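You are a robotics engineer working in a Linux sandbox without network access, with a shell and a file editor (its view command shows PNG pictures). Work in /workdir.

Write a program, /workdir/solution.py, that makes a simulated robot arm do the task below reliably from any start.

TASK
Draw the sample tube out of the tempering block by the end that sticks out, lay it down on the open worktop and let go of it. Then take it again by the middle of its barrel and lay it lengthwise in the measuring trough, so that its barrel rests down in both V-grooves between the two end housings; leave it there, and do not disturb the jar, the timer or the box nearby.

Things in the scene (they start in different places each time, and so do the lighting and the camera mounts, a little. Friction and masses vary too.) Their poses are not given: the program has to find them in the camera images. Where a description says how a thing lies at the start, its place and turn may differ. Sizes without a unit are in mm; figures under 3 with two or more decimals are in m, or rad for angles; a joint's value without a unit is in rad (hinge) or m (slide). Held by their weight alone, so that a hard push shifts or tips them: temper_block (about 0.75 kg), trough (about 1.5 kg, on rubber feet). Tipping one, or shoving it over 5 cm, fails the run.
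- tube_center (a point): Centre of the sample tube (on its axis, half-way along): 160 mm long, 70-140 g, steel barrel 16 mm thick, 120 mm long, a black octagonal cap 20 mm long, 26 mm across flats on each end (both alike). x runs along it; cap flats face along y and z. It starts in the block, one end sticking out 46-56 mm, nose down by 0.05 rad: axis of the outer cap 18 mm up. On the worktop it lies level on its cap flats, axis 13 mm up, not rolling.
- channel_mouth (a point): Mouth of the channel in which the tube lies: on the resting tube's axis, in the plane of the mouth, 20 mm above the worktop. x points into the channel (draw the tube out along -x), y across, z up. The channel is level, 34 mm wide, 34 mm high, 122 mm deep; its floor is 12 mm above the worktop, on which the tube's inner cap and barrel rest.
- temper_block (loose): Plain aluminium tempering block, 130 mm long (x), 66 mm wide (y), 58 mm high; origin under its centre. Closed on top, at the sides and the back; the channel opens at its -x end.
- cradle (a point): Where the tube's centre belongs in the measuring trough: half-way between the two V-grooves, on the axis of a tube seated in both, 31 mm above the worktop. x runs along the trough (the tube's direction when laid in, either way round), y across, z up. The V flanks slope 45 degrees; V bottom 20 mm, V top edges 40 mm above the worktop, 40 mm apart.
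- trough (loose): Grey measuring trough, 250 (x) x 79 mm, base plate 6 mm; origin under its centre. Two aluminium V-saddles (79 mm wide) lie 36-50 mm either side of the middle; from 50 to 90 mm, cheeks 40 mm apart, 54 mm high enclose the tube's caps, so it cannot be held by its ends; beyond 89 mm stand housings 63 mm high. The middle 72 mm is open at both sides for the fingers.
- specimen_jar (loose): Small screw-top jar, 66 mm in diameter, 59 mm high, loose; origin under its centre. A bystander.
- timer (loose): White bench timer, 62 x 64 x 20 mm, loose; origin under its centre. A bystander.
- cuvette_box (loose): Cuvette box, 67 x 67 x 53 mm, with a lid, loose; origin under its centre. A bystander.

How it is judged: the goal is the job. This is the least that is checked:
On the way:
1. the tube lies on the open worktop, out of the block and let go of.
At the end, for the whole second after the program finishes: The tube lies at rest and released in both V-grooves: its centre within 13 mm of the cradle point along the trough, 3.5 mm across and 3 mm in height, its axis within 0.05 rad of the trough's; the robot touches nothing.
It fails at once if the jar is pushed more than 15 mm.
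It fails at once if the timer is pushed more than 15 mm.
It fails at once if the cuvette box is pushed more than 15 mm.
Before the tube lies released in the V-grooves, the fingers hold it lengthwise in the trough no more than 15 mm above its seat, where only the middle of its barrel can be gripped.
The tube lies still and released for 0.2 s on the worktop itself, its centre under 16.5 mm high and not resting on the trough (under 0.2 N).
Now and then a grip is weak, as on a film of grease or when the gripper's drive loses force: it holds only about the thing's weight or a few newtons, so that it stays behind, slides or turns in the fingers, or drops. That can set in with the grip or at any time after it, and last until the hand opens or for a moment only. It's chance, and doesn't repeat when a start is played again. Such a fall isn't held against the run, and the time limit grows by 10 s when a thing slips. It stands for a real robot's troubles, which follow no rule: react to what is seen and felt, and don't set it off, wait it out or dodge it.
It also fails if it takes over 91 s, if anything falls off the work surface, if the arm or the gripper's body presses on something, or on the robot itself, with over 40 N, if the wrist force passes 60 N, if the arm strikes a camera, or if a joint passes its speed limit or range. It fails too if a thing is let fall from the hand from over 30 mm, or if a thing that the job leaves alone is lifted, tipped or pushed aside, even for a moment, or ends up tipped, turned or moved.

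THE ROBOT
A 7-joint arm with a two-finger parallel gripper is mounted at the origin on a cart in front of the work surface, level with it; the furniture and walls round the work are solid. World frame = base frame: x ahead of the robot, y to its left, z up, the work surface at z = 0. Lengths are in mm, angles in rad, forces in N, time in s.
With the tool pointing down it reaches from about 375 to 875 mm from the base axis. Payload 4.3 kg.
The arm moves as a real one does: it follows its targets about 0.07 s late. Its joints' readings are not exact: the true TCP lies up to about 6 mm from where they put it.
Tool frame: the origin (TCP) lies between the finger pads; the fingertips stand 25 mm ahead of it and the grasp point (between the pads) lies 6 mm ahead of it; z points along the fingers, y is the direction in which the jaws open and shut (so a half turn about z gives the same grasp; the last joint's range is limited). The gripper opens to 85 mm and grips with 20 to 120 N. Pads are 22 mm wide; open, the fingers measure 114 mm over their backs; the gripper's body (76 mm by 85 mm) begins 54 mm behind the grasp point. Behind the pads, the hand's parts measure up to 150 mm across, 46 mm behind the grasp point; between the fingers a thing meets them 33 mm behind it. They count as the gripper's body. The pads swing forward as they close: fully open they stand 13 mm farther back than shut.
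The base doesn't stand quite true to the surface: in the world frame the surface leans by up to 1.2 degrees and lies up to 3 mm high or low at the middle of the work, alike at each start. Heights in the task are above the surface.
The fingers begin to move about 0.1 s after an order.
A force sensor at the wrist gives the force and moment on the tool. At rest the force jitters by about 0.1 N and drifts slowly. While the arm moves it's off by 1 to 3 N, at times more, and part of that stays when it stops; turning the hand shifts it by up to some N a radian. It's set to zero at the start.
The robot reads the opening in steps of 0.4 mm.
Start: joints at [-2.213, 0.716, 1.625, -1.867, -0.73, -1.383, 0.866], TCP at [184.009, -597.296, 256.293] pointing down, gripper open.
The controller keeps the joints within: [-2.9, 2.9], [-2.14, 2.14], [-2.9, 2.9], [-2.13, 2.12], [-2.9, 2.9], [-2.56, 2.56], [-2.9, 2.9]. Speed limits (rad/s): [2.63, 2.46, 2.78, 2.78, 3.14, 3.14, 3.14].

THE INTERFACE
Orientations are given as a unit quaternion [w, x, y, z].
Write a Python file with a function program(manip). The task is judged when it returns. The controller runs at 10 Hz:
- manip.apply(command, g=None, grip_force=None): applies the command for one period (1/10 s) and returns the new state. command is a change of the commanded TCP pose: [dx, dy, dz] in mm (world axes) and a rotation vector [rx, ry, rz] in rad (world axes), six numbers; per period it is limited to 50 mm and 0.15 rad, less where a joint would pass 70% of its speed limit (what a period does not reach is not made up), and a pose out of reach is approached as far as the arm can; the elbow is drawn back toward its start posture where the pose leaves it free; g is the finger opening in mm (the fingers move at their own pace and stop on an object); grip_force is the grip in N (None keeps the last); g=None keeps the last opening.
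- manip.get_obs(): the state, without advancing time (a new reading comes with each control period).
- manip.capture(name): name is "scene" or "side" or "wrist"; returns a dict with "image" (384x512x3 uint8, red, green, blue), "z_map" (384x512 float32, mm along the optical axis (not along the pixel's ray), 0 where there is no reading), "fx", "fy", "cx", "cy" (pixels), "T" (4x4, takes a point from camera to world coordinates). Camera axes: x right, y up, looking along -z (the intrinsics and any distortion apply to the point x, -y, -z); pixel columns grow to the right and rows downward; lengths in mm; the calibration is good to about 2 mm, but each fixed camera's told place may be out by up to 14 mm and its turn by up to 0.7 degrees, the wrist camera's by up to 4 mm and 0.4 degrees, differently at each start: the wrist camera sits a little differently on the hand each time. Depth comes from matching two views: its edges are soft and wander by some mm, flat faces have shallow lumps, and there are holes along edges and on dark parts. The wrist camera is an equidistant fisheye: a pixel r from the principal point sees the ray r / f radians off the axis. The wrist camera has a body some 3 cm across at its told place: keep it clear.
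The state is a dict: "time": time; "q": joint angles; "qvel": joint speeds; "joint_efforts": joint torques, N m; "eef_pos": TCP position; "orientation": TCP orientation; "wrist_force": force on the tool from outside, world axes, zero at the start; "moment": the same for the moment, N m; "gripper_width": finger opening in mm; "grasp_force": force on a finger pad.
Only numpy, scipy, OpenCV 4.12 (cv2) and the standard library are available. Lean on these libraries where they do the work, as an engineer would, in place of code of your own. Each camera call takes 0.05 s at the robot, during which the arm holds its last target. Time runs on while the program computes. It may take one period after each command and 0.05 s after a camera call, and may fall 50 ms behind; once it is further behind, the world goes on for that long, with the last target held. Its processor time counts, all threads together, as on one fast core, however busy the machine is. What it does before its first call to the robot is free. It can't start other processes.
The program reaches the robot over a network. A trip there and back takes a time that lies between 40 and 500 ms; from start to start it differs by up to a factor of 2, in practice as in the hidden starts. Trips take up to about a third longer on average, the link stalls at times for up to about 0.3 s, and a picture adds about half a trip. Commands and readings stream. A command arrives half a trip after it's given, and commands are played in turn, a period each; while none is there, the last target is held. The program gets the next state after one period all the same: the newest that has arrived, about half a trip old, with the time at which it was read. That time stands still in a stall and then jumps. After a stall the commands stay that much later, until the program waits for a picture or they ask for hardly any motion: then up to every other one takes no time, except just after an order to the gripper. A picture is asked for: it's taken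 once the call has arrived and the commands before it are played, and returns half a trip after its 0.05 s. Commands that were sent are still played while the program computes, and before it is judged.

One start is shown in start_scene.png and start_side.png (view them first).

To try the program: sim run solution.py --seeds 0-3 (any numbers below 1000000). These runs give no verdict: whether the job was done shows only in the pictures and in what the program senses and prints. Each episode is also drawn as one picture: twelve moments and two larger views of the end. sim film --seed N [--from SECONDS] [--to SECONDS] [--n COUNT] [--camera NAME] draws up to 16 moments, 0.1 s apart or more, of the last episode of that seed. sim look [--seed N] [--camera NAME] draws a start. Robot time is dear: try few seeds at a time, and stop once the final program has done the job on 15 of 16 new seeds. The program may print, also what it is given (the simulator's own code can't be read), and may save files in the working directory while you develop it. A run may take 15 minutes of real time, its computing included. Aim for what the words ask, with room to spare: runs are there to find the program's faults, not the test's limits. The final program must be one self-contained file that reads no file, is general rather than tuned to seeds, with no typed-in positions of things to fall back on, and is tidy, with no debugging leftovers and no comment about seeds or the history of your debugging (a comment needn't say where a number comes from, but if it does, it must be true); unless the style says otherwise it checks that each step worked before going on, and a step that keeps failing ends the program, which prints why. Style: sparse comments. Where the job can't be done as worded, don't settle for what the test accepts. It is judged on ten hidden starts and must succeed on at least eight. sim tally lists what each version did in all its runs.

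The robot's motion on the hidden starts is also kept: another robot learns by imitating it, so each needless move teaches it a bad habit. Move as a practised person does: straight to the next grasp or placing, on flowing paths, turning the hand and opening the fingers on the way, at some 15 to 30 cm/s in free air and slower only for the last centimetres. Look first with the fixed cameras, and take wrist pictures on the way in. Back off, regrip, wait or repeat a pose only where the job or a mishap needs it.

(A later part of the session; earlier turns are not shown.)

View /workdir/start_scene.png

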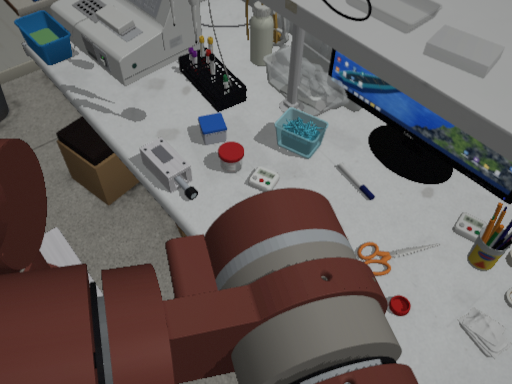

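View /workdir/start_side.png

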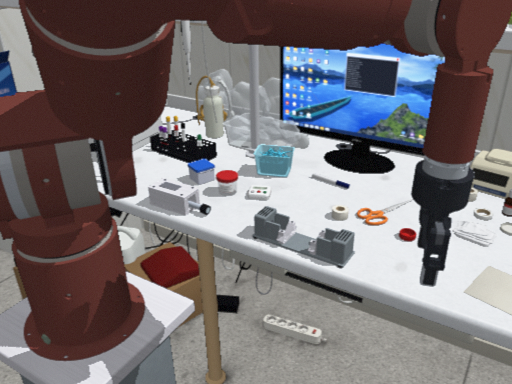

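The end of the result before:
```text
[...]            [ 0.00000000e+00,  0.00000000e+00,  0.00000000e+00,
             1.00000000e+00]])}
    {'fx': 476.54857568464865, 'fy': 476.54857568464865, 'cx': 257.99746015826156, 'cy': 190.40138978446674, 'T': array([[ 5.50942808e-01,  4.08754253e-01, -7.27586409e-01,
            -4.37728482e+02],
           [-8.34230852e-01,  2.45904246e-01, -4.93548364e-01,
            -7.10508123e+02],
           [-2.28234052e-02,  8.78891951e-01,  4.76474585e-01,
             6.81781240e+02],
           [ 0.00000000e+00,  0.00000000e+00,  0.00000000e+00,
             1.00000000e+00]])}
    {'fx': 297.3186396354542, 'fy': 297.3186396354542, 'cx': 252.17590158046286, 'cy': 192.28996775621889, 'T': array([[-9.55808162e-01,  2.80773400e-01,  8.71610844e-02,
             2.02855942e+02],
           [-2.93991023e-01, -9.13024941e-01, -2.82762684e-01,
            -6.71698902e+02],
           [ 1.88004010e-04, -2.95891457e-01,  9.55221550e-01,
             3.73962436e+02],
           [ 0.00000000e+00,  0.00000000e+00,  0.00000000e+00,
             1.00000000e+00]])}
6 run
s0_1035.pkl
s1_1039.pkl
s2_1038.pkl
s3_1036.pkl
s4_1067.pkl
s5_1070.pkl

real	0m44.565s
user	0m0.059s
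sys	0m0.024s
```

```bash
cd /workdir; cat > tools.py <<'E'
import numpy as np, cv2, pickle, glob
def cloud(c, fish=False):
    z=c['z_map']; v,u=np.mgrid[:z.shape[0],:z.shape[1]]
    x=(u-c['cx'])/c['fx']; y=(v-c['cy'])/c['fy']
    if fish:
        r=np.hypot(x,y); k=np.tan(r)/np.maximum(r,1e-9); x=x*k;y=y*k
    p=np.stack([x*z,-y*z,-z],-1)
    return p@c['T'][:3,:3].T+c['T'][:3,3], z>0
def top(P,col,x0=200,x1=900,y0=-600,y1=500,s=1.0,zmax=150,zr=(-15,85),rad=1):
    m=(P[:,0]>x0)&(P[:,0]<x1)&(P[:,1]>y0)&(P[:,1]<y1)&(P[:,2]<zmax)&(P[:,2]>-40)
    P=P[m];col=col[m];o=np.argsort(P[:,2]);P=P[o];col=col[o]
    H=int((x1-x0)*s)+1;W=int((y1-y0)*s)+1
    a=np.zeros((H,W,3),np.uint8);b=a.copy()
    r=((x1-P[:,0])*s).astype(int);c=((y1-P[:,1])*s).astype(int)
    hc=cv2.applyColorMap(np.clip((P[:,2]-zr[0])/(zr[1]-zr[0])*255,0,255).astype(np.uint8)[:,None],cv2.COLORMAP_TURBO)[:,0]
    for i in range(len(r)):
        a[max(r[i]-rad,0):r[i]+rad+1,max(c[i]-rad,0):c[i]+rad+1]=col[i,::-1]; b[max(r[i]-rad,0):r[i]+rad+1,max(c[i]-rad,0):c[i]+rad+1]=hc[i]
    for im in (a,b):
        for x in range(int(np.ceil(x0/100))*100,int(x1),100):
            cv2.putText(im,str(x),(0,int((x1-x)*s)),0,.4,(255,255,0)); cv2.line(im,(0,int((x1-x)*s)),(10,int((x1-x)*s)),(255,255,0))
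        for y in range(int(np.ceil(y0/100))*100,int(y1),100):
            cv2.putText(im,str(y),(int((y1-y)*s),H-12),0,.4,(255,255,0)); cv2.line(im,(int((y1-y)*s),H-10),(int((y1-y)*s),H),(255,255,0))
    return a,b
E
python -c "
from tools import *
d=pickle.load(open(sorted(glob.glob('data/s*'))[0],'rb'))
R=[]
for n in ('scene','side'):
    P,v=cloud(d[n]); a,b=top(P[v],d[n]['image'][v],s=.9); R.append(np.hstack([a,b]))
cv2.imwrite('m.png',np.vstack(R))
"
```

View /workdir/m.png

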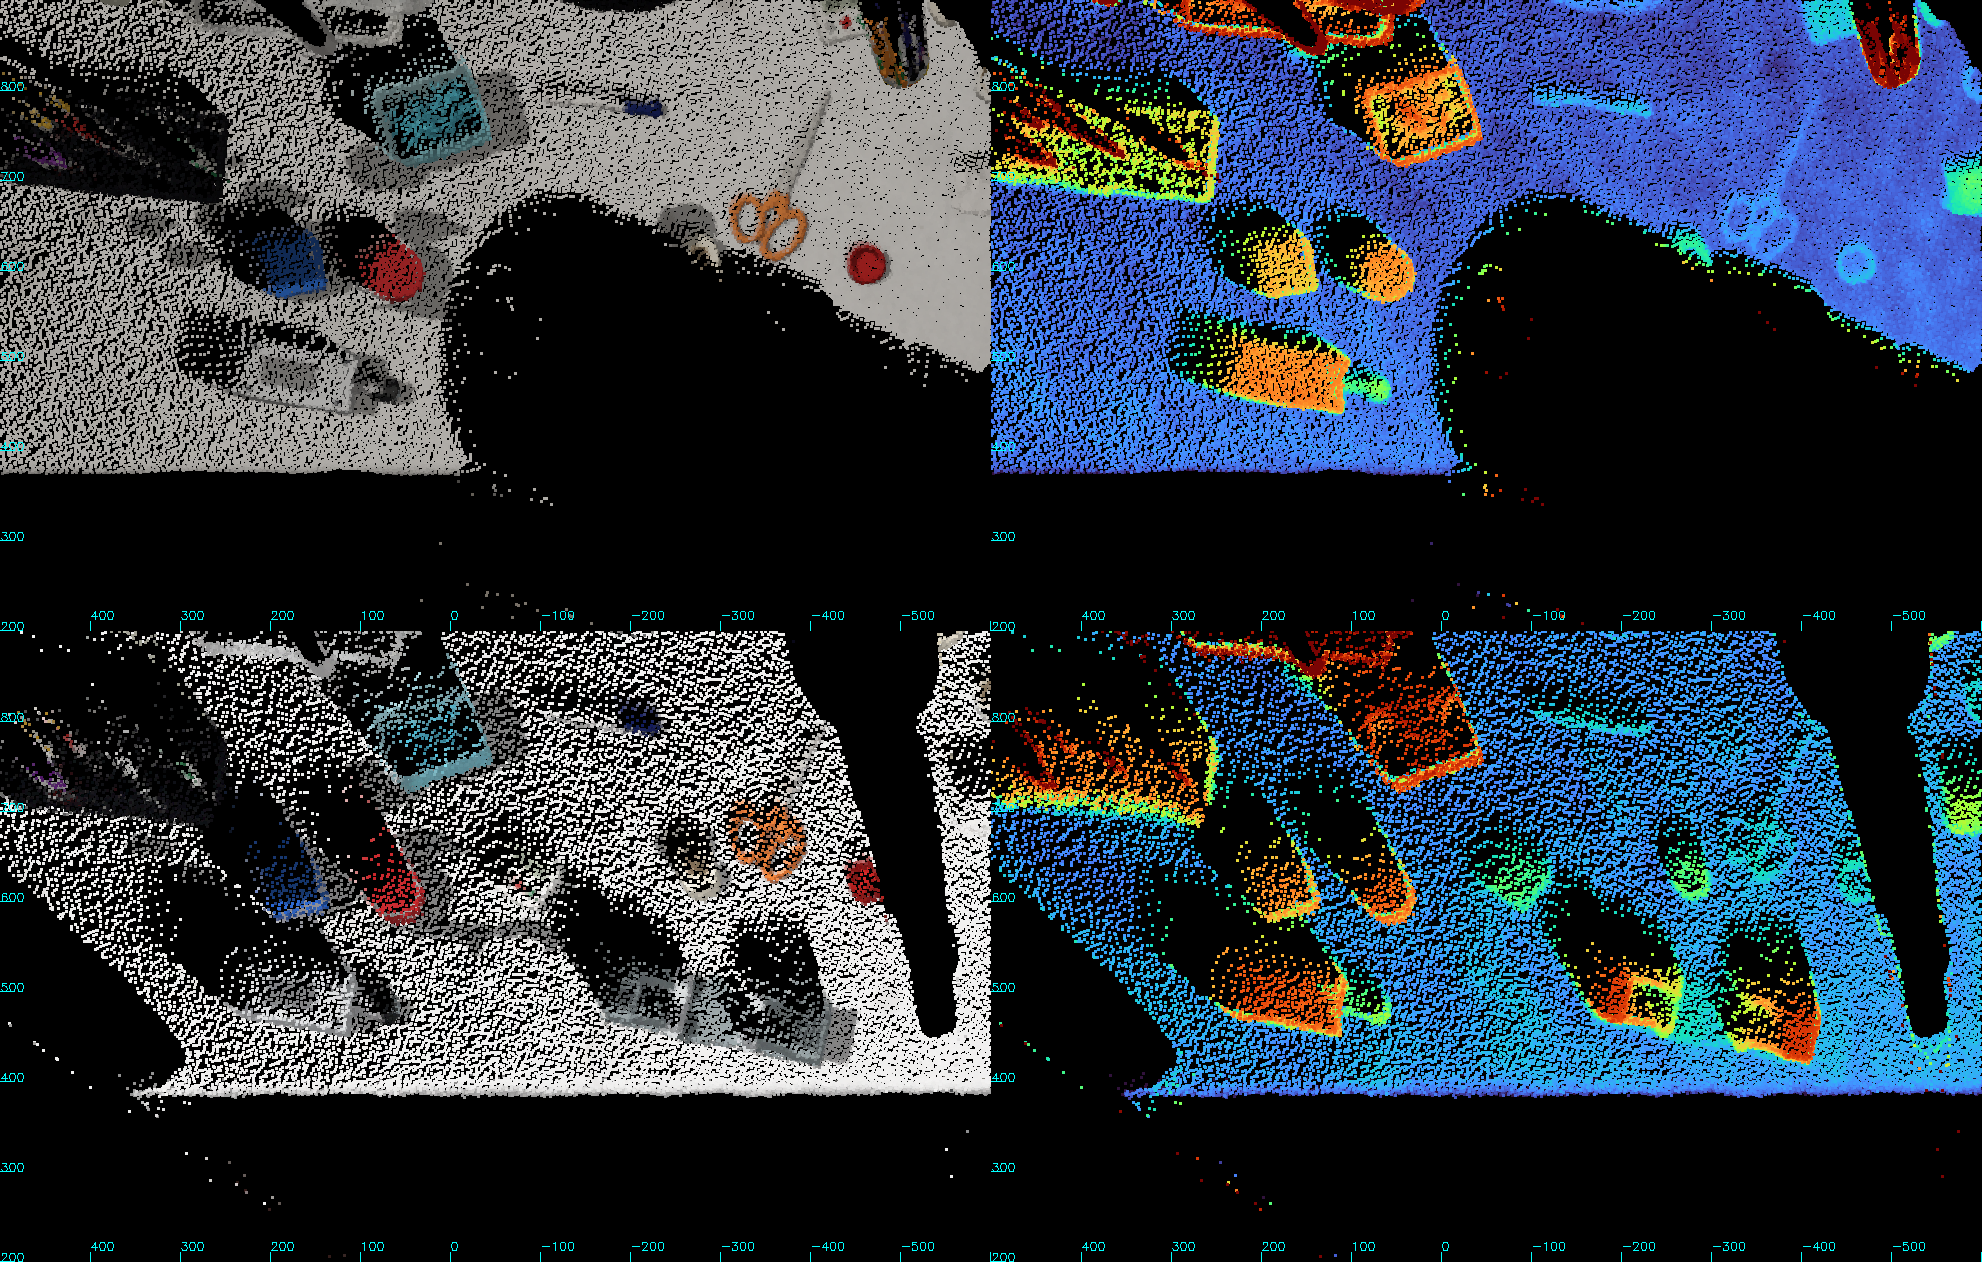

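```bash
cd /workdir; python -c "
from tools import *
R=[]
for f in sorted(glob.glob('data/s*')):
    d=pickle.load(open(f,'rb'));r=[]
    for n in ('scene','side'):
        P,v=cloud(d[n]); a,b=top(P[v],d[n]['image'][v],x0=340,x1=740,y0=-500,y1=400,s=.8); r.append(b)
    R.append(np.hstack(r))
cv2.imwrite('m.png',np.vstack(R))
"
```

View /workdir/m.png

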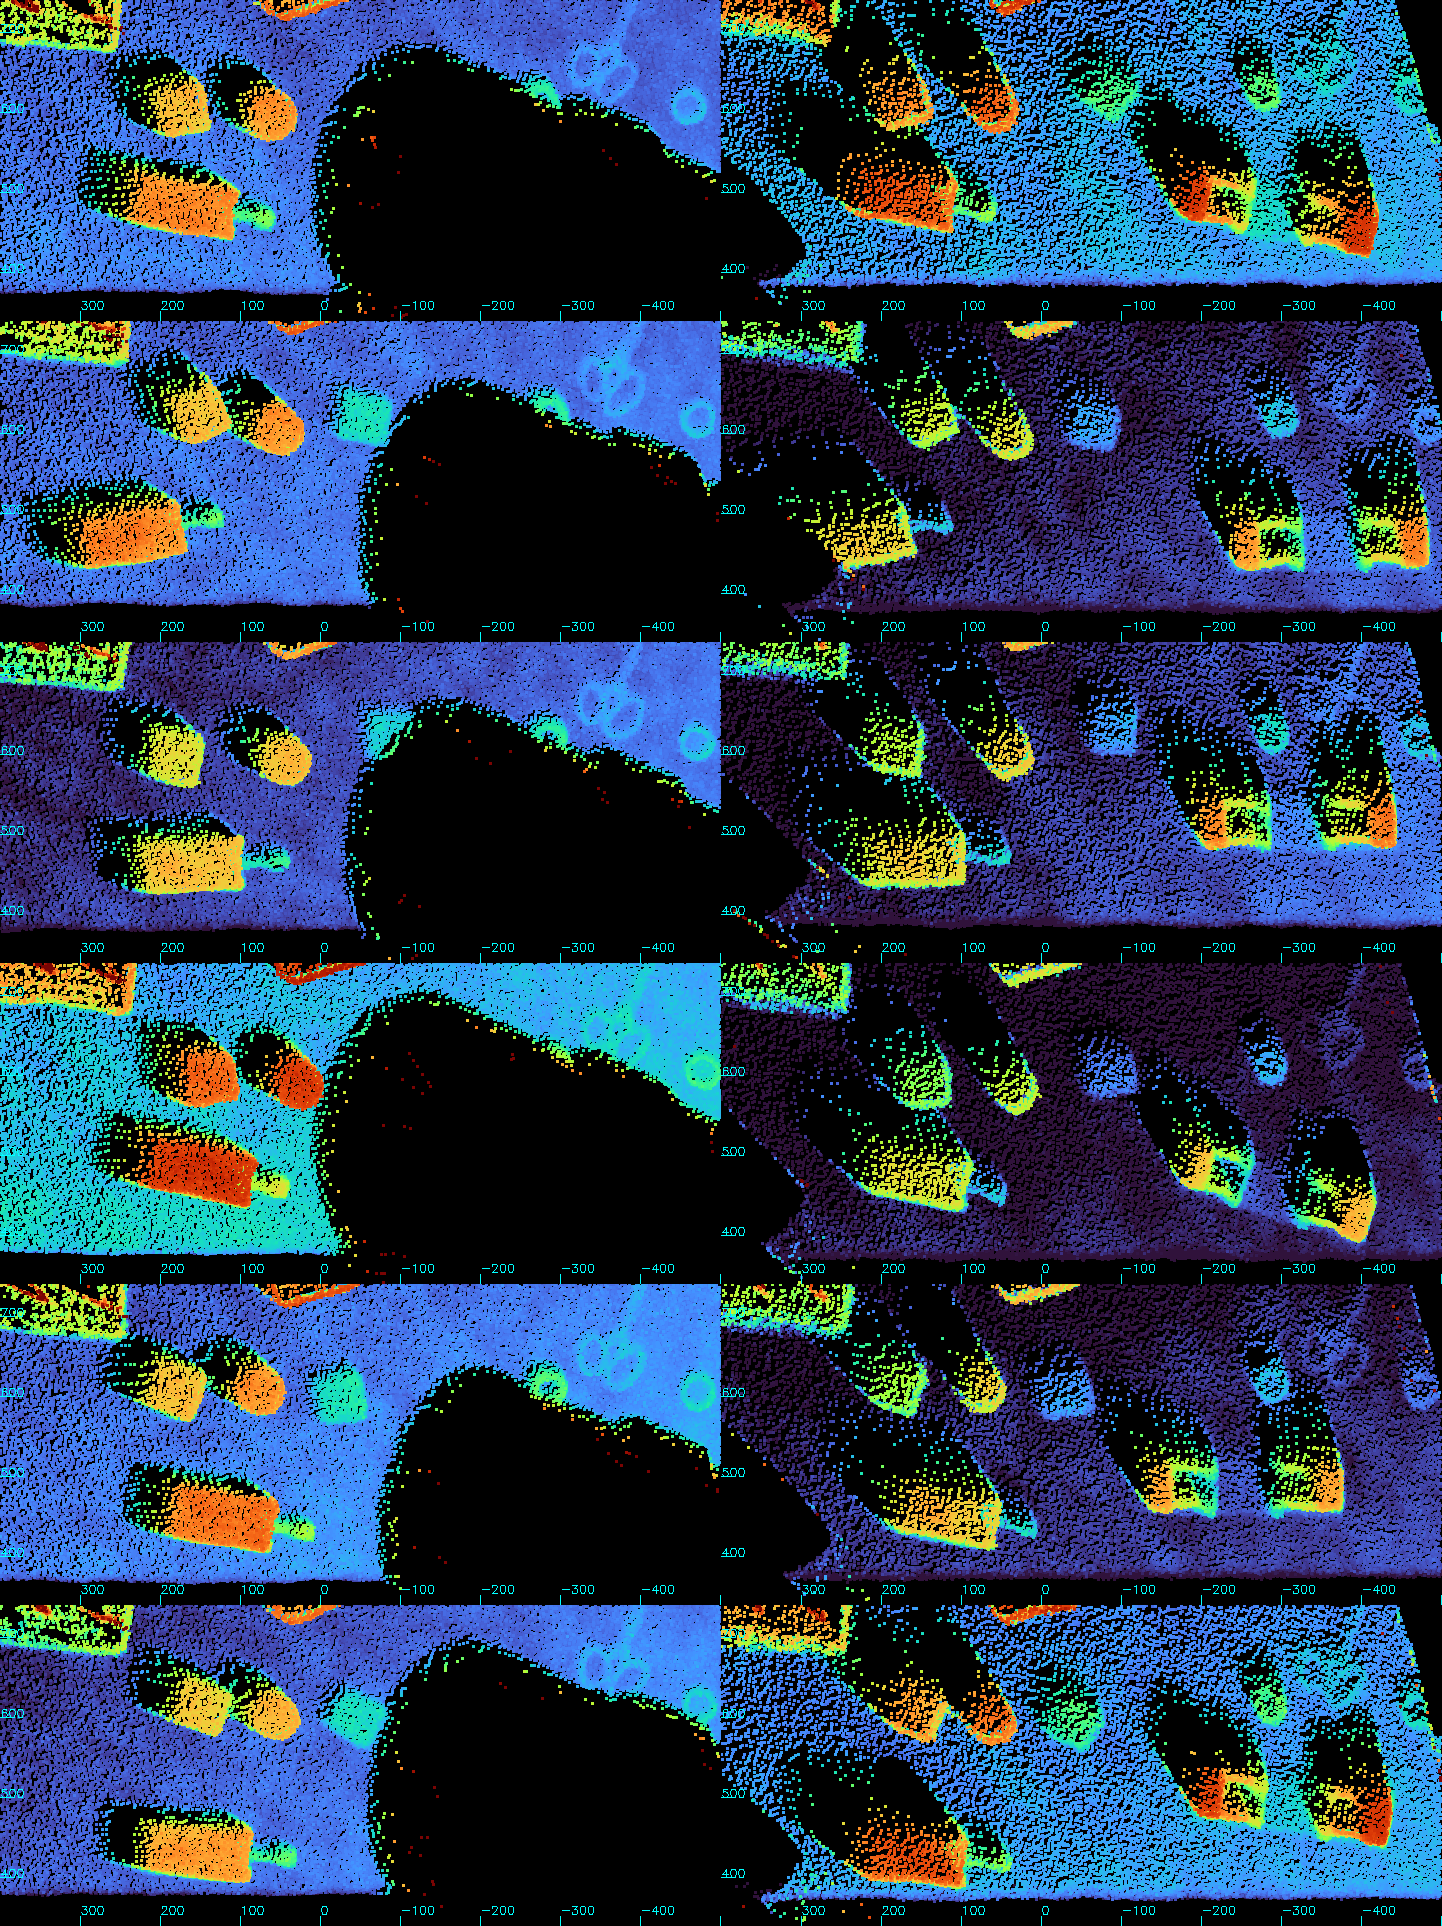

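```bash
cd /workdir; cat > kin.py <<'E'
import numpy as np
from scipy.spatial.transform import Rotation as Ro
L=[((0,0,80),(1,0,0,0)),((81,50,237),(.5,-.5,.5,.5)),((0,-140,142.5),(1,1,0,0)),((0,-42,260),(1,-1,0,0)),((0,-125,-126.5),(1,1,0,0)),((0,31,275),(1,-1,0,0)),((0,-110,105.3),(0.0616248,0.06163,-0.704416,0.704416))]
def fk(q):
    T=np.eye(4);Ts=[]
    for (p,w),a in zip(L,q):
        A=np.eye(4);A[:3,3]=p;A[:3,:3]=(Ro.from_quat(w,scalar_first=True)*Ro.from_rotvec([0,0,a])).as_matrix();T=T@A;Ts.append(T)
    return Ts
q0=np.array([-2.213, 0.716, 1.625, -1.867, -0.73, -1.383, 0.866])
if __name__=='__main__':
    np.set_printoptions(precision=3,suppress=True)
    for T in fk(q0): print(T[:3,3],T[:3,2])
    print(T)
E
python kin.py
```

```text
[ 0.  0. 80.] [0. 0. 1.]
[ -8.477 -94.811 317.   ] [ 0.801 -0.599  0.   ]
[  42.371 -264.742  225.108] [-0.452 -0.604 -0.656]
[ -56.808 -401.138   22.811] [-0.436 -0.492  0.753]
[ -78.224 -241.899  -53.423] [-0.613  0.776  0.152]
[-270.366  -48.144   -7.309] [-0.765 -0.63   0.135]
[-341.773 -102.265  115.817] [0.083 0.111 0.99 ]
[[   0.98     0.181    0.083 -341.773]
 [  -0.19     0.975    0.111 -102.265]
 [  -0.061   -0.125    0.99   115.817]
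 [   0.       0.       0.       1.   ]]
```

```bash
cd /workdir; cat > coarse.py <<'E'
import numpy as np, cv2
from tools import cloud
def fit_plane(P):
    P=P[(np.abs(P[:,2])<35)]
    P=P[::max(1,len(P)//4000)]
    A=np.c_[P[:,:2],np.ones(len(P))]
    c=np.array([0,0,np.median(P[:,2])])
    for tol in (15,10,6,4,3,3):
        m=np.abs(A@c-P[:,2])<tol
        c=np.linalg.lstsq(A[m],P[m,2],rcond=None)[0]
    return c
CELL=5.
X0,Y0,NX,NY=200,-700,140,280
def raster(P):
    i=((P[:,0]-X0)/CELL).astype(int);j=((P[:,1]-Y0)/CELL).astype(int)
    m=(i>=0)&(i<NX)&(j>=0)&(j<NY)
    g=np.zeros((NX,NY),np.float32);g[i[m],j[m]]=1;return g
def tmpl(kind,yaw):
    u,v=np.mgrid[-30:31,-30:31]*CELL
    x=u*np.cos(yaw)+v*np.sin(yaw);y=np.abs(-u*np.sin(yaw)+v*np.cos(yaw));ax=np.abs(x)
    if kind=='block':
        hi=(ax<65)&(y<33); ring=(ax<90)&(y<55)&~((ax<72)&(y<40))
        tube=(x<-75)&(x>-115)&(y<13)
        front=(x<-72)&(x>-135)&(y<45)&~((x>-125)&(y<20))
        return [hi*1.-ring*1., tube*2.-front*1., hi*-2.-tube*1.+front*.5]
    hi=(ax>45)&(ax<122)&(y<35); ring=(ax<150)&(y<62)&~((ax>32)&(ax<130)&(y<44))
    return [hi*1.-ring*1., (ax>32)*(ax<90)*(y<40)*.5-ring*.5, hi*-2.+(ax<30)*(y<40)*1.]
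def layers(c):
    P,v=cloud(c);r=np.hypot(P[...,0],P[...,1]);v&=(r>330)&(r<950)&(P[...,0]>200)
    col=c['image'][v].astype(float);P=P[v]
    pl=fit_plane(P);h=P[:,2]-P[:,:2]@pl[:2]-pl[2]
    grey=(col.max(1)-col.min(1))<.25*col.max(1)+8
    L=[raster(P[(h>45)&(h<72)&grey]),raster(P[(h>14)&(h<40)]),np.maximum(raster(P[np.abs(h)<6]),raster(P[(h>14)&(h<150)&(~grey|(h>80))]))]
    return L,pl
def find(L,kind):
    best=[]
    I=np.dstack(L)
    for yaw in np.arange(0,2*np.pi if kind=='block' else np.pi,np.pi/18):
        s=cv2.matchTemplate(I,np.dstack(tmpl(kind,yaw)).astype(np.float32),cv2.TM_CCORR)
        k=np.unravel_index(s.argmax(),s.shape)
        best.append((s[k],X0+(k[0]+30.5)*CELL,Y0+(k[1]+30.5)*CELL,yaw))
    best.sort(reverse=True)
    b=best[0]
    alt=[e for e in best if np.hypot(e[1]-b[1],e[2]-b[2])>50 or np.cos((e[3]-b[3])*(1 if kind=='block' else 2))<0]
    return np.array(b),np.array(alt[0])
if __name__=='__main__':
    import glob,pickle,time
    np.set_printoptions(precision=2,suppress=True);cv2.setNumThreads(1)
    for f in sorted(glob.glob('data/s*')):
        d=pickle.load(open(f,'rb'))
        for n in ('scene','side'):
            t=time.time();L,pl=layers(d[n]);t1=time.time()
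            print(n,pl*[1e3,1e3,1],*find(L,'block'),'|',*find(L,'trough'),round(t1-t,3),round(time.time()-t1,3))
E
python coarse.py
```

```text
scene [-12.97   2.58   5.67] [437.  487.5 177.5   1.4] [338.   487.5  177.5    4.54] | [306.   412.5  212.5    2.97] [272.   407.5  122.5    0.35] 0.176 0.519
side [-4.89 -1.57  9.19] [321.5 502.5 177.5   1.4] [247.   502.5  177.5    4.54] | [ 307.5  482.5 -292.5    1.4] [ 291.    422.5  -202.5     2.97] 0.089 0.519
scene [-10.96  -2.03   4.62] [413.   477.5  242.5    1.75] [328.   472.5  242.5    4.89] | [286.5  407.5  187.5    0.35] [207.   407.5  317.5    2.62] 0.168 0.594
side [-13.84 -12.44  -5.03] [247.5  472.5  232.5    1.75] [174.5  472.5  232.5    4.89] | [ 387.5   472.5  -357.5     1.57] [ 282.    397.5  -432.5     2.97] 0.066 0.583
scene [-10.88 -13.84  -1.35] [388.5  467.5  162.5    1.57] [321.   462.5  167.5    4.71] | [256.   402.5   97.5    0.52] [248.5  392.5  217.5    2.79] 0.102 0.56
side [ -8.52 -20.87  -5.78] [254.5  472.5  162.5    1.57] [218.5  472.5  162.5    4.71] | [ 348.5   522.5  -317.5     1.57] [ 239.5  437.5 -407.5    0. ] 0.067 0.561
scene [-22.15   0.8   23.29] [430.  482.5 152.5   1.4] [320.5  482.5  157.5    4.54] | [306.   412.5  202.5    2.79] [261.  462.5  42.5   1.4] 0.088 0.556
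side [-20.84  -4.03  -4.83] [319.5 477.5 157.5   1.4] [254.   477.5  157.5    4.54] | [ 338.5   467.5  -292.5     1.22] [ 309.5   412.5  -207.5     2.97] 0.063 0.557
scene [-20.68  -9.39  12.2 ] [453.  452.5 127.5   1.4] [358.   447.5  127.5    4.54] | [266.   387.5  192.5    2.62] [230.  387.5  42.5   0.7] 0.096 0.56
side [-18.66  -3.49  -1.46] [323.5 457.5 122.5   1.4] [255.   457.5  122.5    4.54] | [ 384.5   492.5  -252.5     1.57] [ 307.5   417.5  -352.5     0.17] 0.063 0.567
scene [-18.21 -13.32   7.19] [398.   432.5  152.5    1.57] [333.5  432.5  157.5    4.71] | [195.   382.5   62.5    0.87] [169.   382.5  237.5    2.44] 0.09 0.552
side [-12.2   -3.05  11.19] [299.5  427.5  157.5    1.57] [248.5  432.5  162.5    4.54] | [ 373.   497.5 -312.5    1.4] [ 311.5   407.5  -387.5     2.97] 0.063 0.559
```

```bash
cd /workdir; (sed -n '1,/^def top/p' tools.py | head -n -1; sed -e '/^from tools/d' -e '/^if __name__/,$d' coarse.py; cat <<'E'
import os
from scipy.spatial.transform import Rotation as Ro
def down(yaw): return Ro.from_rotvec([0,0,yaw])*Ro.from_rotvec([np.pi,0,0])
def program(manip):
    o=manip.get_obs(); log=[];pics=[]
    st={'p':o['eef_pos'].copy(),'R':Ro.from_quat(o['orientation'],scalar_first=True)}
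    def step(p,R,g=None):
        o=manip.apply(np.r_[p-st['p'],(R*st['R'].inv()).as_rotvec()],g=g);st['p']=p.copy();st['R']=R;log.append((p.copy(),R.as_quat(),o));return o
    def go(p,R,v=200,g=None):
        p0,R0=st['p'],st['R'];p=np.array(p,float);w=(R*R0.inv()).as_rotvec()
        n=int(max(np.linalg.norm(p-p0)/v,np.linalg.norm(w)/1.,.3)*15)+1
        for i in range(1,n+1):
            s=i/n;s=s*s*(3-2*s);step(p0+(p-p0)*s,Ro.from_rotvec(w*s)*R0,g)
    def pic(n='wrist'):
        c=manip.capture(n);c['obs']=manip.get_obs();c['name']=n;c['cmd']=(st['p'],st['R'].as_quat());pics.append(c);return c
    L,pl=layers(pic('scene'));b=find(L,'block')[0]
    L,pl=layers(pic('side'));t=find(L,'trough')[0]
    pic()
    go([t[1],t[2],200],down(t[3]-np.pi),g=50);pic()
    go([t[1],t[2],115],down(t[3]-np.pi));pic()
    d=np.array([np.cos(b[3]),np.sin(b[3])]);cap=b[1:3]-105*d
    go([*cap,160],down(b[3]-np.pi));pic()
    go([*cap,100],down(b[3]-np.pi));pic()
    p=cap-80*d;p[0]=max(p[0],440)
    go([*p,45],down(b[3]-np.pi),g=0);pic()
    for i in range(70):
        o=step(st['p']-[0,0,.5],st['R'])
        if o['wrist_force'][2]>8:break
    for i in range(8):step(st['p'],st['R'])
    go([*p,100],st['R'],g=85);pic();pic('scene');pic('side')
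    pickle.dump((log,pics),open(f'/workdir/data/e_{os.getpid()}.pkl','wb'))
    print(os.getpid())
    np.set_printoptions(precision=2,suppress=True,linewidth=200)
    for p,q,o in log[::4]:print(round(o['time'],2),p,o['eef_pos'],o['q'],o['wrist_force'],o['gripper_width'])
E
) > explore.py; sim run explore.py --seeds 0-1
```

```text
seed 0: stopped at 17.00 s: the force at the wrist passed 60 N (17.0 s, 0.15 s of it while the program computed)
  peaks (forces smoothed over 0.04 s; joint_speed as a share of its limit): {'wrist_N': 60.81, 'joint_speed': 0.29}
seed 1: stopped at 17.31 s: the force at the wrist passed 60 N (17.31 s, 0.15 s of it while the program computed)
  peaks (forces smoothed over 0.04 s; joint_speed as a share of its limit): {'wrist_N': 61.61, 'joint_speed': 0.29}
seed 0 drawn, picture: /workdir/pics/film_8_0.png
seed 1 drawn, picture: /workdir/pics/film_8_1.png
2 run
```

View /workdir/pics/film_8_0.png

```bash
cd /workdir; ls data; sim film --seed 0 --from 14 --to 17 --n 8 --camera side
```

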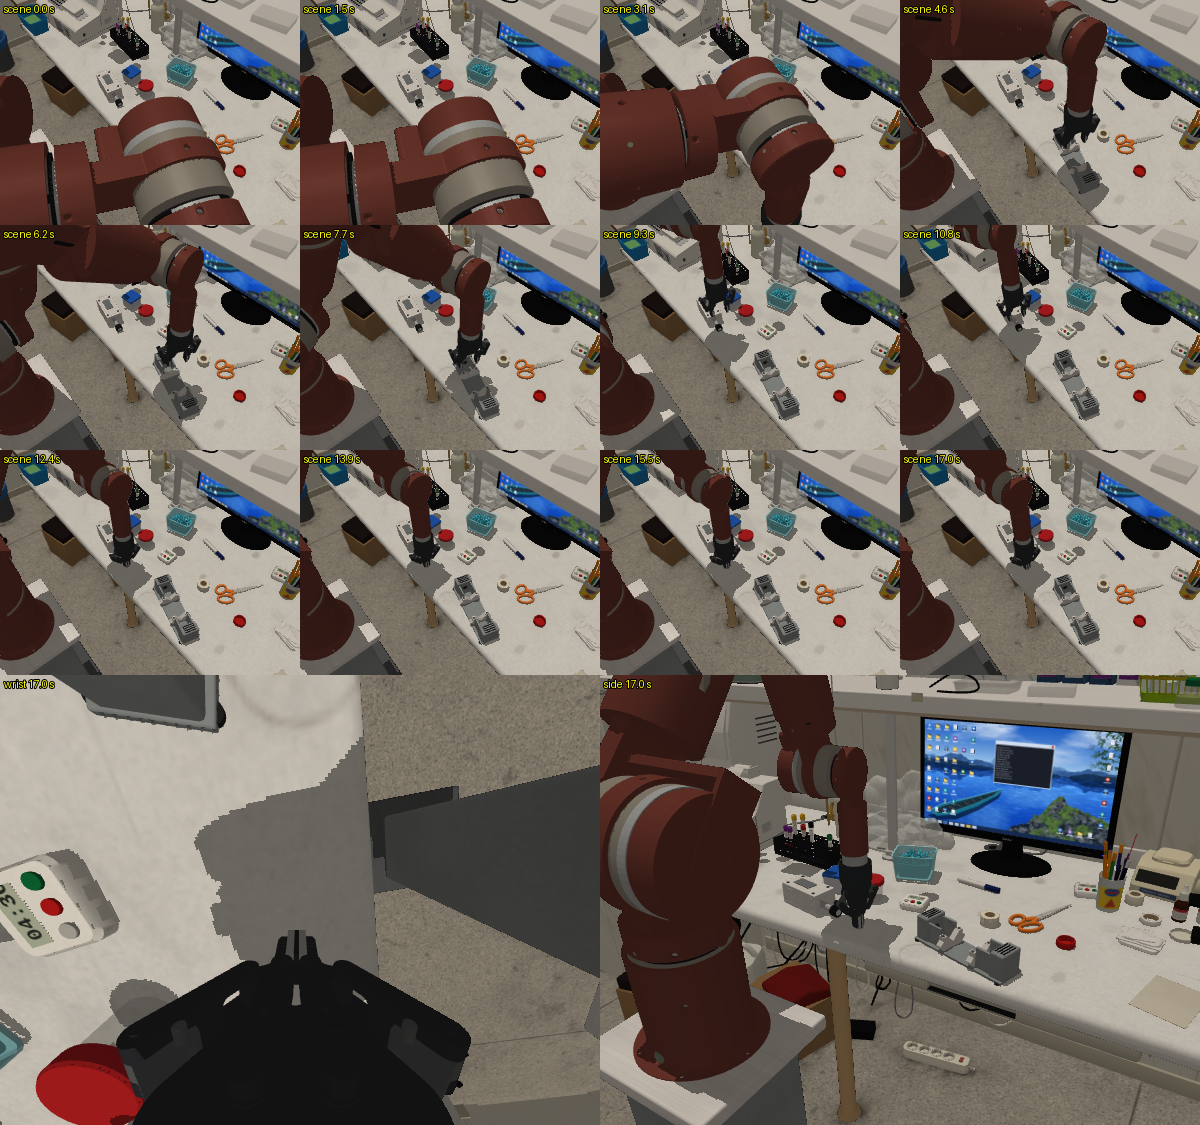

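```text
s0_1035.pkl
s1_1039.pkl
s2_1038.pkl
s3_1036.pkl
s4_1067.pkl
s5_1070.pkl
picture: /workdir/pics/part_0_0.png
```

```bash
cd /workdir; python - <<'E'
s=open('explore.py').read()
s=s.replace("""    for i in range(70):
        o=step(st['p']-[0,0,.5],st['R'])
        if o['wrist_force'][2]>8:break
    for i in range(8):step(st['p'],st['R'])
""","""    pickle.dump((log,pics),open(f'/workdir/data/e_{os.getpid()}.pkl','wb'))
    go([*p,31],st['R'])
    for i in range(4):o=step(st['p'],st['R'])
    f0=o['wrist_force'][2];n0=len(log)
    for i in range(130):
        o=step(st['p']-[0,0,.12],st['R'])
        if abs(o['wrist_force'][2]-f0)>3:break
    for i in range(8):step(st['p'],st['R'])
    for a,q,o in log[-24:]:print(round(o['time'],2),a[2].round(2),o['eef_pos'][2].round(2),o['wrist_force'].round(1),o['gripper_width'])
    pic()
""")
open('explore.py','w').write(s)
E
sim run explore.py --seeds 1-2
```

```text
seed 1: ran (24.37 s, 0.16 s of it while the program computed)
  peaks (forces smoothed over 0.04 s; joint_speed as a share of its limit): {'wrist_N': 25.02, 'joint_speed': 0.29}
  printed:
    18.18 25.24 26.12 [0.  0.1 0.3] 0.0
    18.27 25.12 26.0 [0.2 0.1 0.2] 0.0
    18.38 25.0 25.87 [ 0.1 -0.   0.6] 0.0
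    18.46 24.88 25.77 [-0.2 -0.2  0.5] 0.0
    18.57 24.76 25.65 [-0.2  0.1  0.5] 0.0
    18.67 24.64 25.52 [ 0.  -0.2 -0. ] 0.0
    18.77 24.52 25.39 [ 0.1 -0.1 -0.1] 0.0
    18.87 24.4 25.28 [ 0.3 -0.3  0.2] 0.0
    18.97 24.28 25.15 [ 0.2 -0.3  0.1] 0.0
    19.06 24.16 25.03 [ 0.1 -0.2 -0. ] 0.0
    19.18 24.04 24.9 [-0.1 -0.4  0.2] 0.0
    19.27 23.92 24.8 [ 0.1 -0.5  0.2] 0.0
    19.38 23.8 24.65 [ 0.3 -0.3  0.1] 0.0
    19.48 23.68 24.53 [ 0.4 -0.  -0. ] 0.0
    19.57 23.56 24.4 [ 0.5 -0.1  0.1] 0.0
    19.67 23.44 24.3 [-2.3 -0.6  6.5] 0.0
    19.78 23.44 24.28 [-3.8  0.5 11. ] 0.0
    19.87 23.44 24.26 [-4.7  0.9 15.2] 0.0
    19.98 23.44 24.23 [-4.4  1.8 20.4] 0.0
    20.07 23.44 24.21 [-7.4  2.2 24.1] 0.0
    20.18 23.44 24.22 [-7.2  1.7 24. ] 0.0
    20.27 23.44 24.21 [-7.   1.8 24.1] 0.0
    20.37 23.44 24.22 [-6.9  1.3 23.9] 0.0
    20.46 23.44 24.21 [-7.   1.6 23.9] 0.0
    1279
    1.45 [ 184.88 -596.3   255.71] [ 183.82 -597.2   256.2 ] [-2.21  0.72  1.62 -1.87 -0.73 -1.38  0.87] [ 0.08  0.33 -0.1 ] 85.352
    1.86 [ 206.66 -578.22  251.49] [ 183.91 -597.19  256.61] [-2.21  0.71  1.62 -1.87 -0.73 -1.38  0.87] [-0.6   0.17  0.41] 72.192
    2.27 [ 250.02 -542.22  243.09] [ 211.83 -574.14  251.03] [-2.18  0.69  1.63 -1.91 -0.71 -1.35  0.96] [ 0.42 -0.04  0.4 ] 50.007999999999996
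    2.66 [ 305.88 -495.84  232.27] [ 256.07 -538.04  243.23] [-2.11  0.66  1.63 -1.97 -0.69 -1.29  1.1 ] [-0.11 -0.24  0.57] 50.007999999999996
    3.06 [ 365.14 -446.64  220.79] [ 314.03 -490.2   233.02] [-2.    0.63  1.61 -2.02 -0.68 -1.23  1.28] [-0.25 -0.41 -0.14] 50.007999999999996
    3.46 [ 418.73 -402.15  210.42] [ 373.03 -439.87  221.38] [-1.85  0.62  1.57 -2.04 -0.67 -1.19  1.47] [-0.13 -0.25  0.58] 50.007999999999996
    3.85 [ 457.54 -369.92  202.9 ] [ 422.18 -394.42  211.26] [-1.7   0.62  1.53 -2.05 -0.68 -1.17  1.64] [ 0.47  0.37 -0.25] 50.007999999999996
    4.25 [ 472.5 -357.5  200. ] [ 459.68 -366.    203.3 ] [-1.6   0.64  1.49 -2.02 -0.71 -1.17  1.75] [-0.09 -0.35 -0.11] 50.007999999999996
    5.15 [ 472.5  -357.5   148.45] [ 472.8  -359.17  199.1 ] [-1.56  0.65  1.47 -2.01 -0.72 -1.17  1.79] [-0.33  0.33  0.92] 50.007999999999996
    6.03 [ 472.55 -356.49  115.09] [ 472.65 -357.57  114.58] [-1.48  0.78  1.33 -2.07 -0.9  -1.06  1.88] [-0.22 -0.08 -0.29] 50.007999999999996
    6.42 [ 473.6  -333.97  117.13] [ 473.39 -356.28  115.89] [-1.48  0.77  1.33 -2.08 -0.9  -1.06  1.89] [0.29 0.34 0.03] 50.007999999999996
    6.79 [ 475.79 -287.13  121.38] [ 474.86 -329.76  118.15] [-1.44  0.73  1.31 -2.11 -0.86 -1.    1.9 ] [ 0.13 -0.03 -0.59] 50.007999999999996
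    7.22 [ 478.8  -222.91  127.2 ] [ 475.3  -283.27  124.88] [-1.21  0.57  1.04 -2.12 -0.69 -0.83  1.81] [-0.17 -0.33 -0.11] 50.007999999999996
    7.62 [ 482.29 -148.26  133.96] [ 479.21 -217.12  130.05] [-0.92  0.49  0.77 -2.12 -0.52 -0.72  1.73] [-0.56 -0.1  -0.56] 50.007999999999996
    7.98 [485.94 -70.14 141.04] [ 481.98 -147.57  135.78] [-0.66  0.44  0.6  -2.12 -0.4  -0.68  1.71] [-0.21 -0.11  0.74] 50.007999999999996
    8.42 [489.44   4.5  147.8 ] [484.81 -62.52 142.81] [-0.42  0.42  0.5  -2.12 -0.32 -0.67  1.77] [0.14 0.01 0.66] 50.007999999999996
    8.82 [492.44  68.72 153.62] [486.76   9.1  148.34] [-0.27  0.4   0.5  -2.12 -0.31 -0.68  1.88] [-0.12 -0.81  0.1 ] 50.007999999999996
    9.2 [494.63 115.57 157.87] [493.02  71.17 155.88] [-0.17  0.4   0.53 -2.1  -0.31 -0.71  1.99] [0.49 0.4  0.56] 50.007999999999996
    9.58 [495.69 138.08 159.91] [494.68 115.64 158.1 ] [-0.1   0.42  0.55 -2.07 -0.32 -0.74  2.06] [-0.34  0.85  0.53] 50.007999999999996
    10.53 [495.73 139.1  121.12] [495.91 139.   160.37] [-0.06  0.42  0.56 -2.05 -0.33 -0.75  2.1 ] [-0.16 -0.08  0.1 ] 50.007999999999996
    11.36 [497.9  126.79  91.41] [497.01 140.29 101.84] [ 0.01  0.53  0.47 -2.08 -0.42 -0.62  2.16] [0.49 0.39 0.23] 50.007999999999996
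    11.78 [507.45  72.62  53.59] [500.51 127.34  92.8 ] [-0.01  0.55  0.46 -2.09 -0.43 -0.59  2.14] [0.53 0.95 0.26] 22.935999999999996
    12.67 [509.62  60.31  40.07] [509.11  58.39  44.93] [-0.08  0.64  0.37 -2.09 -0.49 -0.49  2.06] [-0.13  0.52  0.62] 0.0
    13.07 [509.62  60.31  31.  ] [510.89  60.97  40.59] [-0.07  0.65  0.36 -2.09 -0.5  -0.47  2.07] [0.3  0.28 0.62] 0.0
    13.47 [509.62  60.31  30.88] [507.36  59.86  29.35] [-0.06  0.68  0.35 -2.09 -0.51 -0.46  2.08] [0.53 0.23 0.39] 0.0
    13.84 [509.62  60.31  30.4 ] [509.67  60.    31.29] [-0.06  0.67  0.35 -2.09 -0.51 -0.46  2.08] [ 0.27  0.3  -0.58] 0.0
    14.28 [509.62  60.31  29.92] [510.19  60.21  31.33] [-0.06  0.67  0.35 -2.09 -0.51 -0.46  2.08] [ 0.2   0.53 -0.04] 0.0
    14.68 [509.62  60.31  29.44] [510.46  60.48  31.22] [-0.06  0.67  0.35 -2.09 -0.51 -0.46  2.08] [ 0.18  0.47 -0.04] 0.0
    15.07 [509.62  60.31  28.96] [509.92  60.72  29.73] [-0.06  0.68  0.35 -2.09 -0.51 -0.45  2.08] [0.02 0.25 0.1 ] 0.0
    15.47 [509.62  60.31  28.48] [509.84  59.63  29.31] [-0.06  0.68  0.35 -2.09 -0.51 -0.45  2.08] [ 0.17 -0.13 -0.02] 0.0
    15.88 [509.62  60.31  28.  ] [509.48  60.08  28.77] [-0.06  0.68  0.35 -2.09 -0.51 -0.45  2.08] [-0.4   0.01 -0.16] 0.0
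    16.25 [509.62  60.31  27.52] [510.12  60.15  28.48] [-0.06  0.68  0.35 -2.09 -0.51 -0.45  2.08] [-0.33 -0.03  0.05] 0.0
    16.68 [509.62  60.31  27.04] [510.15  60.15  27.97] [-0.06  0.68  0.35 -2.09 -0.51 -0.45  2.08] [-0.47  0.03  0.05] 0.0
    17.07 [509.62  60.31  26.56] [510.08  60.23  27.47] [-0.06  0.68  0.34 -2.09 -0.51 -0.45  2.08] [-0.38  0.   -0.03] 0.0
    17.46 [509.62  60.31  26.08] [510.16  60.25  27.01] [-0.06  0.68  0.34 -2.09 -0.51 -0.45  2.08] [0.12 0.11 0.26] 0.0
    17.87 [509.62  60.31  25.6 ] [510.14  60.27  26.5 ] [-0.06  0.68  0.34 -2.09 -0.52 -0.45  2.08] [0.3  0.55 0.28] 0.0
    18.27 [509.62  60.31  25.12] [510.02  60.25  26.  ] [-0.06  0.68  0.34 -2.09 -0.52 -0.45  2.08] [0.22 0.1  0.18] 0.0
    18.67 [509.62  60.31  24.64] [509.85  60.07  25.52] [-0.06  0.69  0.34 -2.09 -0.52 -0.45  2.08] [ 0.02 -0.16 -0.01] 0.0
    19.06 [509.62  60.31  24.16] [509.75  60.13  25.03] [-0.05  0.69  0.34 -2.09 -0.52 -0.44  2.08] [ 0.12 -0.17 -0.  ] 0.0
    19.48 [509.62  60.31  23.68] [509.76  60.12  24.53] [-0.05  0.69  0.34 -2.09 -0.52 -0.44  2.08] [ 0.43 -0.03 -0.03] 0.0
    19.87 [509.62  60.31  23.44] [509.74  60.09  24.26] [-0.05  0.69  0.34 -2.09 -0.52 -0.44  2.09] [-4.73  0.87 15.24] 0.0
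    20.27 [509.62  60.31  23.44] [509.75  60.1   24.21] [-0.05  0.69  0.34 -2.09 -0.52 -0.44  2.09] [-6.98  1.76 24.06] 0.0
    21.18 [509.62  60.31  43.29] [509.74  60.09  24.22] [-0.05  0.69  0.34 -2.09 -0.52 -0.44  2.09] [-7.05  1.26 23.92] 0.0
    21.58 [509.62  60.31 100.  ] [508.03  61.72  50.2 ] [-0.08  0.63  0.38 -2.09 -0.47 -0.51  2.05] [-0.13  0.02 -0.66] 33.464
seed 2: ran (21.5 s, 0.17 s of it while the program computed)
  peaks (forces smoothed over 0.04 s; joint_speed as a share of its limit): {'wrist_N': 18.68, 'joint_speed': 0.28}
  printed:
    15.55 26.8 27.5 [0.2 0.1 0.4] 0.0
    15.65 26.68 27.37 [0.  0.2 0.2] 0.0
    15.75 26.56 27.24 [-0.3  0.   0.2] 0.0
    15.85 26.44 27.15 [-0.3  0.2  0.4] 0.0
    15.95 26.32 27.08 [-0.1  0.   0.4] 0.0
    16.05 26.2 26.96 [-0.3  0.2  0.5] 0.0
    16.14 26.08 26.84 [-0.1  0.2  0.5] 0.0
    16.25 25.96 26.71 [-0.1  0.   0.4] 0.0
    16.34 25.84 26.59 [-0.1 -0.3  0.3] 0.0
    16.45 25.72 26.46 [ 0.  -0.   0.1] 0.0
    16.54 25.6 26.33 [-0.  -0.3  0.3] 0.0
    16.63 25.48 26.22 [-0.2  0.2  0.5] 0.0
    16.74 25.36 26.09 [ 0.2 -0.4  0.3] 0.0
    16.79 25.24 26.03 [ 0.2 -0.4  0. ] 0.0
    16.94 25.12 25.84 [-0.  -0.3  0.3] 0.0
    17.05 25.0 25.74 [ 1.6 -0.2  4.6] -0.0
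    17.15 25.0 25.72 [-1.4 -0.5  6.8] -0.0
    17.24 25.0 25.7 [-0.6  2.2 10.7] -0.0
    17.35 25.0 25.67 [-2.3  0.4 16.3] 0.0
    17.45 25.0 25.66 [-1.7  0.9 18.6] 0.0
    17.55 25.0 25.65 [-1.9  0.5 18.4] 0.0
    17.66 25.0 25.66 [-1.7  0.4 18.3] 0.0
    17.75 25.0 25.66 [-1.9  0.6 18.4] 0.0
    17.82 25.0 25.66 [-1.7  0.7 18.3] 0.0
    1280
    1.22 [ 184.69 -596.31  255.75] [ 183.83 -597.2   256.19] [-2.21  0.72  1.62 -1.87 -0.73 -1.38  0.87] [ 0.06  0.06 -0.02] 85.352
    1.61 [ 202.37 -578.27  252.44] [ 185.37 -595.89  256.46] [-2.21  0.71  1.62 -1.87 -0.73 -1.38  0.88] [-0.01 -0.75  0.25] 60.16
    2.02 [ 238.4  -541.52  245.7 ] [ 212.   -568.77  251.19] [-2.18  0.68  1.63 -1.93 -0.7  -1.33  0.98] [-0.67 -0.04 -0.04] 50.007999999999996
    2.42 [ 286.4  -492.56  236.71] [ 253.08 -526.6   243.51] [-2.13  0.63  1.64 -2.   -0.67 -1.27  1.14] [-0.65  0.41  0.09] 50.007999999999996
    2.83 [ 339.98 -437.9   226.68] [ 306.07 -474.12  235.37] [-2.03  0.58  1.63 -2.07 -0.63 -1.19  1.34] [-1.11 -0.43 -0.74] 50.007999999999996
    3.22 [ 392.76 -384.05  216.8 ] [ 358.4  -419.86  225.17] [-1.88  0.53  1.58 -2.1  -0.6  -1.12  1.53] [-0.1  -1.31 -0.18] 50.007999999999996
    3.62 [ 438.36 -337.53  208.26] [ 409.24 -366.85  215.66] [-1.71  0.51  1.5  -2.11 -0.59 -1.07  1.72] [-0.53 -1.03  0.14] 50.007999999999996
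    4.0 [ 470.4  -304.84  202.26] [ 445.56 -321.96  206.42] [-1.57  0.52  1.46 -2.11 -0.6  -1.06  1.88] [ 0.4   0.38 -0.07] 50.007999999999996
    4.42 [ 482.5 -292.5  200. ] [ 476.89 -296.52  201.57] [-1.47  0.54  1.42 -2.09 -0.63 -1.06  2.  ] [-0.55 -0.3   0.17] 50.007999999999996
    5.17 [ 482.5  -292.5   148.45] [ 483.32 -295.75  196.7 ] [-1.45  0.55  1.4  -2.08 -0.64 -1.06  2.03] [-0.63 -0.64  0.74] 50.007999999999996
    5.94 [ 482.45 -291.13  115.17] [ 484.1  -290.83  114.6 ] [-1.27  0.64  1.13 -2.12 -0.77 -0.89  2.07] [-0.26  0.26  0.11] 50.007999999999996
    6.34 [ 481.38 -261.61  118.79] [ 482.15 -288.92  115.98] [-1.25  0.62  1.1  -2.12 -0.75 -0.86  2.06] [-0.15 -0.39 -0.26] 50.007999999999996
    6.75 [ 479.28 -203.22  125.96] [ 480.53 -249.1   121.99] [-1.05  0.53  0.89 -2.12 -0.62 -0.76  1.99] [ 0.78 -0.26  0.02] 50.007999999999996
    7.14 [ 476.59 -128.81  135.09] [ 478.41 -185.92  129.96] [-0.77  0.47  0.65 -2.12 -0.45 -0.69  1.93] [ 1.39 -0.23  0.47] 50.007999999999996
    7.54 [473.79 -51.19 144.62] [ 475.24 -108.69  138.99] [-0.49  0.43  0.47 -2.12 -0.32 -0.66  1.94] [-0.23 -0.33 -0.15] 50.007999999999996
    7.92 [471.33  16.81 152.97] [472.94 -34.68 147.46] [-0.27  0.4   0.39 -2.12 -0.25 -0.66  2.03] [-0.6  -0.51  0.34] 50.007999999999996
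    8.32 [469.69  62.37 158.56] [469.5   25.93 154.51] [-0.14  0.38  0.38 -2.12 -0.23 -0.67  2.15] [ 0.27 -0.52 -0.05] 50.007999999999996
    9.12 [469.27  74.1  153.76] [469.26  73.94 160.3 ] [-0.05  0.38  0.4  -2.11 -0.23 -0.7   2.24] [ 0.32 -0.2   0.22] 50.007999999999996
    9.53 [469.27  74.1  100.  ] [473.32  76.64 142.85] [-0.01  0.42  0.35 -2.11 -0.23 -0.64  2.24] [ 0.27 -0.47  0.79] 50.007999999999996
    10.38 [462.32  34.7   72.5 ] [472.38  70.91 100.43] [ 0.06  0.51  0.25 -2.11 -0.24 -0.53  2.21] [-0.04  1.25  0.94] 37.976
    10.78 [455.38  -4.69  45.  ] [460.2   16.38  61.85] [ 0.06  0.6   0.1  -2.12 -0.15 -0.43  2.03] [-0.23 -0.25 -0.17] 0.0
    11.56 [455.38  -4.69  32.46] [457.11  -5.69  44.75] [ 0.04  0.64  0.07 -2.12 -0.11 -0.38  1.95] [-0.06 -0.21  0.35] 0.0
    11.95 [455.38  -4.69  31.  ] [454.53  -4.66  30.04] [ 0.05  0.68  0.06 -2.12 -0.11 -0.35  1.95] [ 0.04 -0.42  0.5 ] 0.0
    12.35 [455.38  -4.69  30.64] [455.09  -4.8   30.82] [ 0.05  0.67  0.06 -2.12 -0.11 -0.35  1.95] [ 0.57 -0.53  0.22] 0.0
    12.75 [455.38  -4.69  30.16] [455.74  -4.71  31.16] [ 0.05  0.67  0.06 -2.12 -0.11 -0.35  1.95] [ 0.29 -0.26  0.06] 0.0
    13.14 [455.38  -4.69  29.68] [456.03  -5.11  31.23] [ 0.05  0.67  0.06 -2.12 -0.11 -0.35  1.95] [ 0.04 -0.41  0.12] 0.0
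    13.54 [455.38  -4.69  29.2 ] [455.45  -4.76  30.12] [ 0.05  0.68  0.06 -2.12 -0.11 -0.35  1.95] [-0.64 -0.28  0.19] 0.0
    13.95 [455.38  -4.69  28.72] [455.31  -4.71  29.47] [ 0.05  0.68  0.06 -2.12 -0.11 -0.35  1.95] [ 0.13 -0.25 -0.24] 0.0
    14.33 [455.38  -4.69  28.24] [455.35  -4.66  28.94] [ 0.05  0.68  0.06 -2.12 -0.11 -0.35  1.95] [0.21 0.23 0.02] 0.0
    14.76 [455.38  -4.69  27.76] [455.33  -5.02  28.48] [ 0.05  0.68  0.06 -2.12 -0.11 -0.35  1.95] [ 0.24 -0.26 -0.17] 0.0
    15.15 [455.38  -4.69  27.28] [455.4   -4.96  28.  ] [ 0.05  0.68  0.06 -2.12 -0.11 -0.35  1.95] [-0.24  0.14  0.3 ] 0.0
    15.55 [455.38  -4.69  26.8 ] [455.46  -4.52  27.5 ] [ 0.05  0.68  0.06 -2.12 -0.11 -0.34  1.95] [0.17 0.1  0.39] 0.0
    15.95 [455.38  -4.69  26.32] [455.54  -4.96  27.08] [ 0.05  0.68  0.06 -2.12 -0.11 -0.34  1.95] [-0.11  0.03  0.37] 0.0
    16.34 [455.38  -4.69  25.84] [455.57  -4.93  26.59] [ 0.05  0.68  0.06 -2.12 -0.11 -0.34  1.95] [-0.11 -0.28  0.34] 0.0
    16.74 [455.38  -4.69  25.36] [455.49  -4.89  26.09] [ 0.05  0.68  0.06 -2.12 -0.11 -0.34  1.95] [ 0.17 -0.36  0.32] 0.0
    17.15 [455.38  -4.69  25.  ] [455.48  -4.85  25.72] [ 0.05  0.69  0.06 -2.12 -0.11 -0.34  1.95] [-1.45 -0.54  6.83] -0.0
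    17.55 [455.38  -4.69  25.  ] [455.47  -4.86  25.65] [ 0.05  0.69  0.06 -2.12 -0.11 -0.34  1.95] [-1.89  0.54 18.37] 0.0
    18.39 [455.38  -4.69  30.56] [455.48  -4.86  25.66] [ 0.05  0.69  0.06 -2.12 -0.11 -0.34  1.95] [-1.8   0.78 18.32] 0.0
    18.78 [455.38  -4.69  94.44] [451.37  -6.19  44.99] [ 0.05  0.64  0.06 -2.12 -0.11 -0.4   1.94] [ 0.5   0.25 -0.14] 28.2
seed 1 drawn, picture: /workdir/pics/film_10_1.png
seed 2 drawn, picture: /workdir/pics/film_10_2.png
2 run
```

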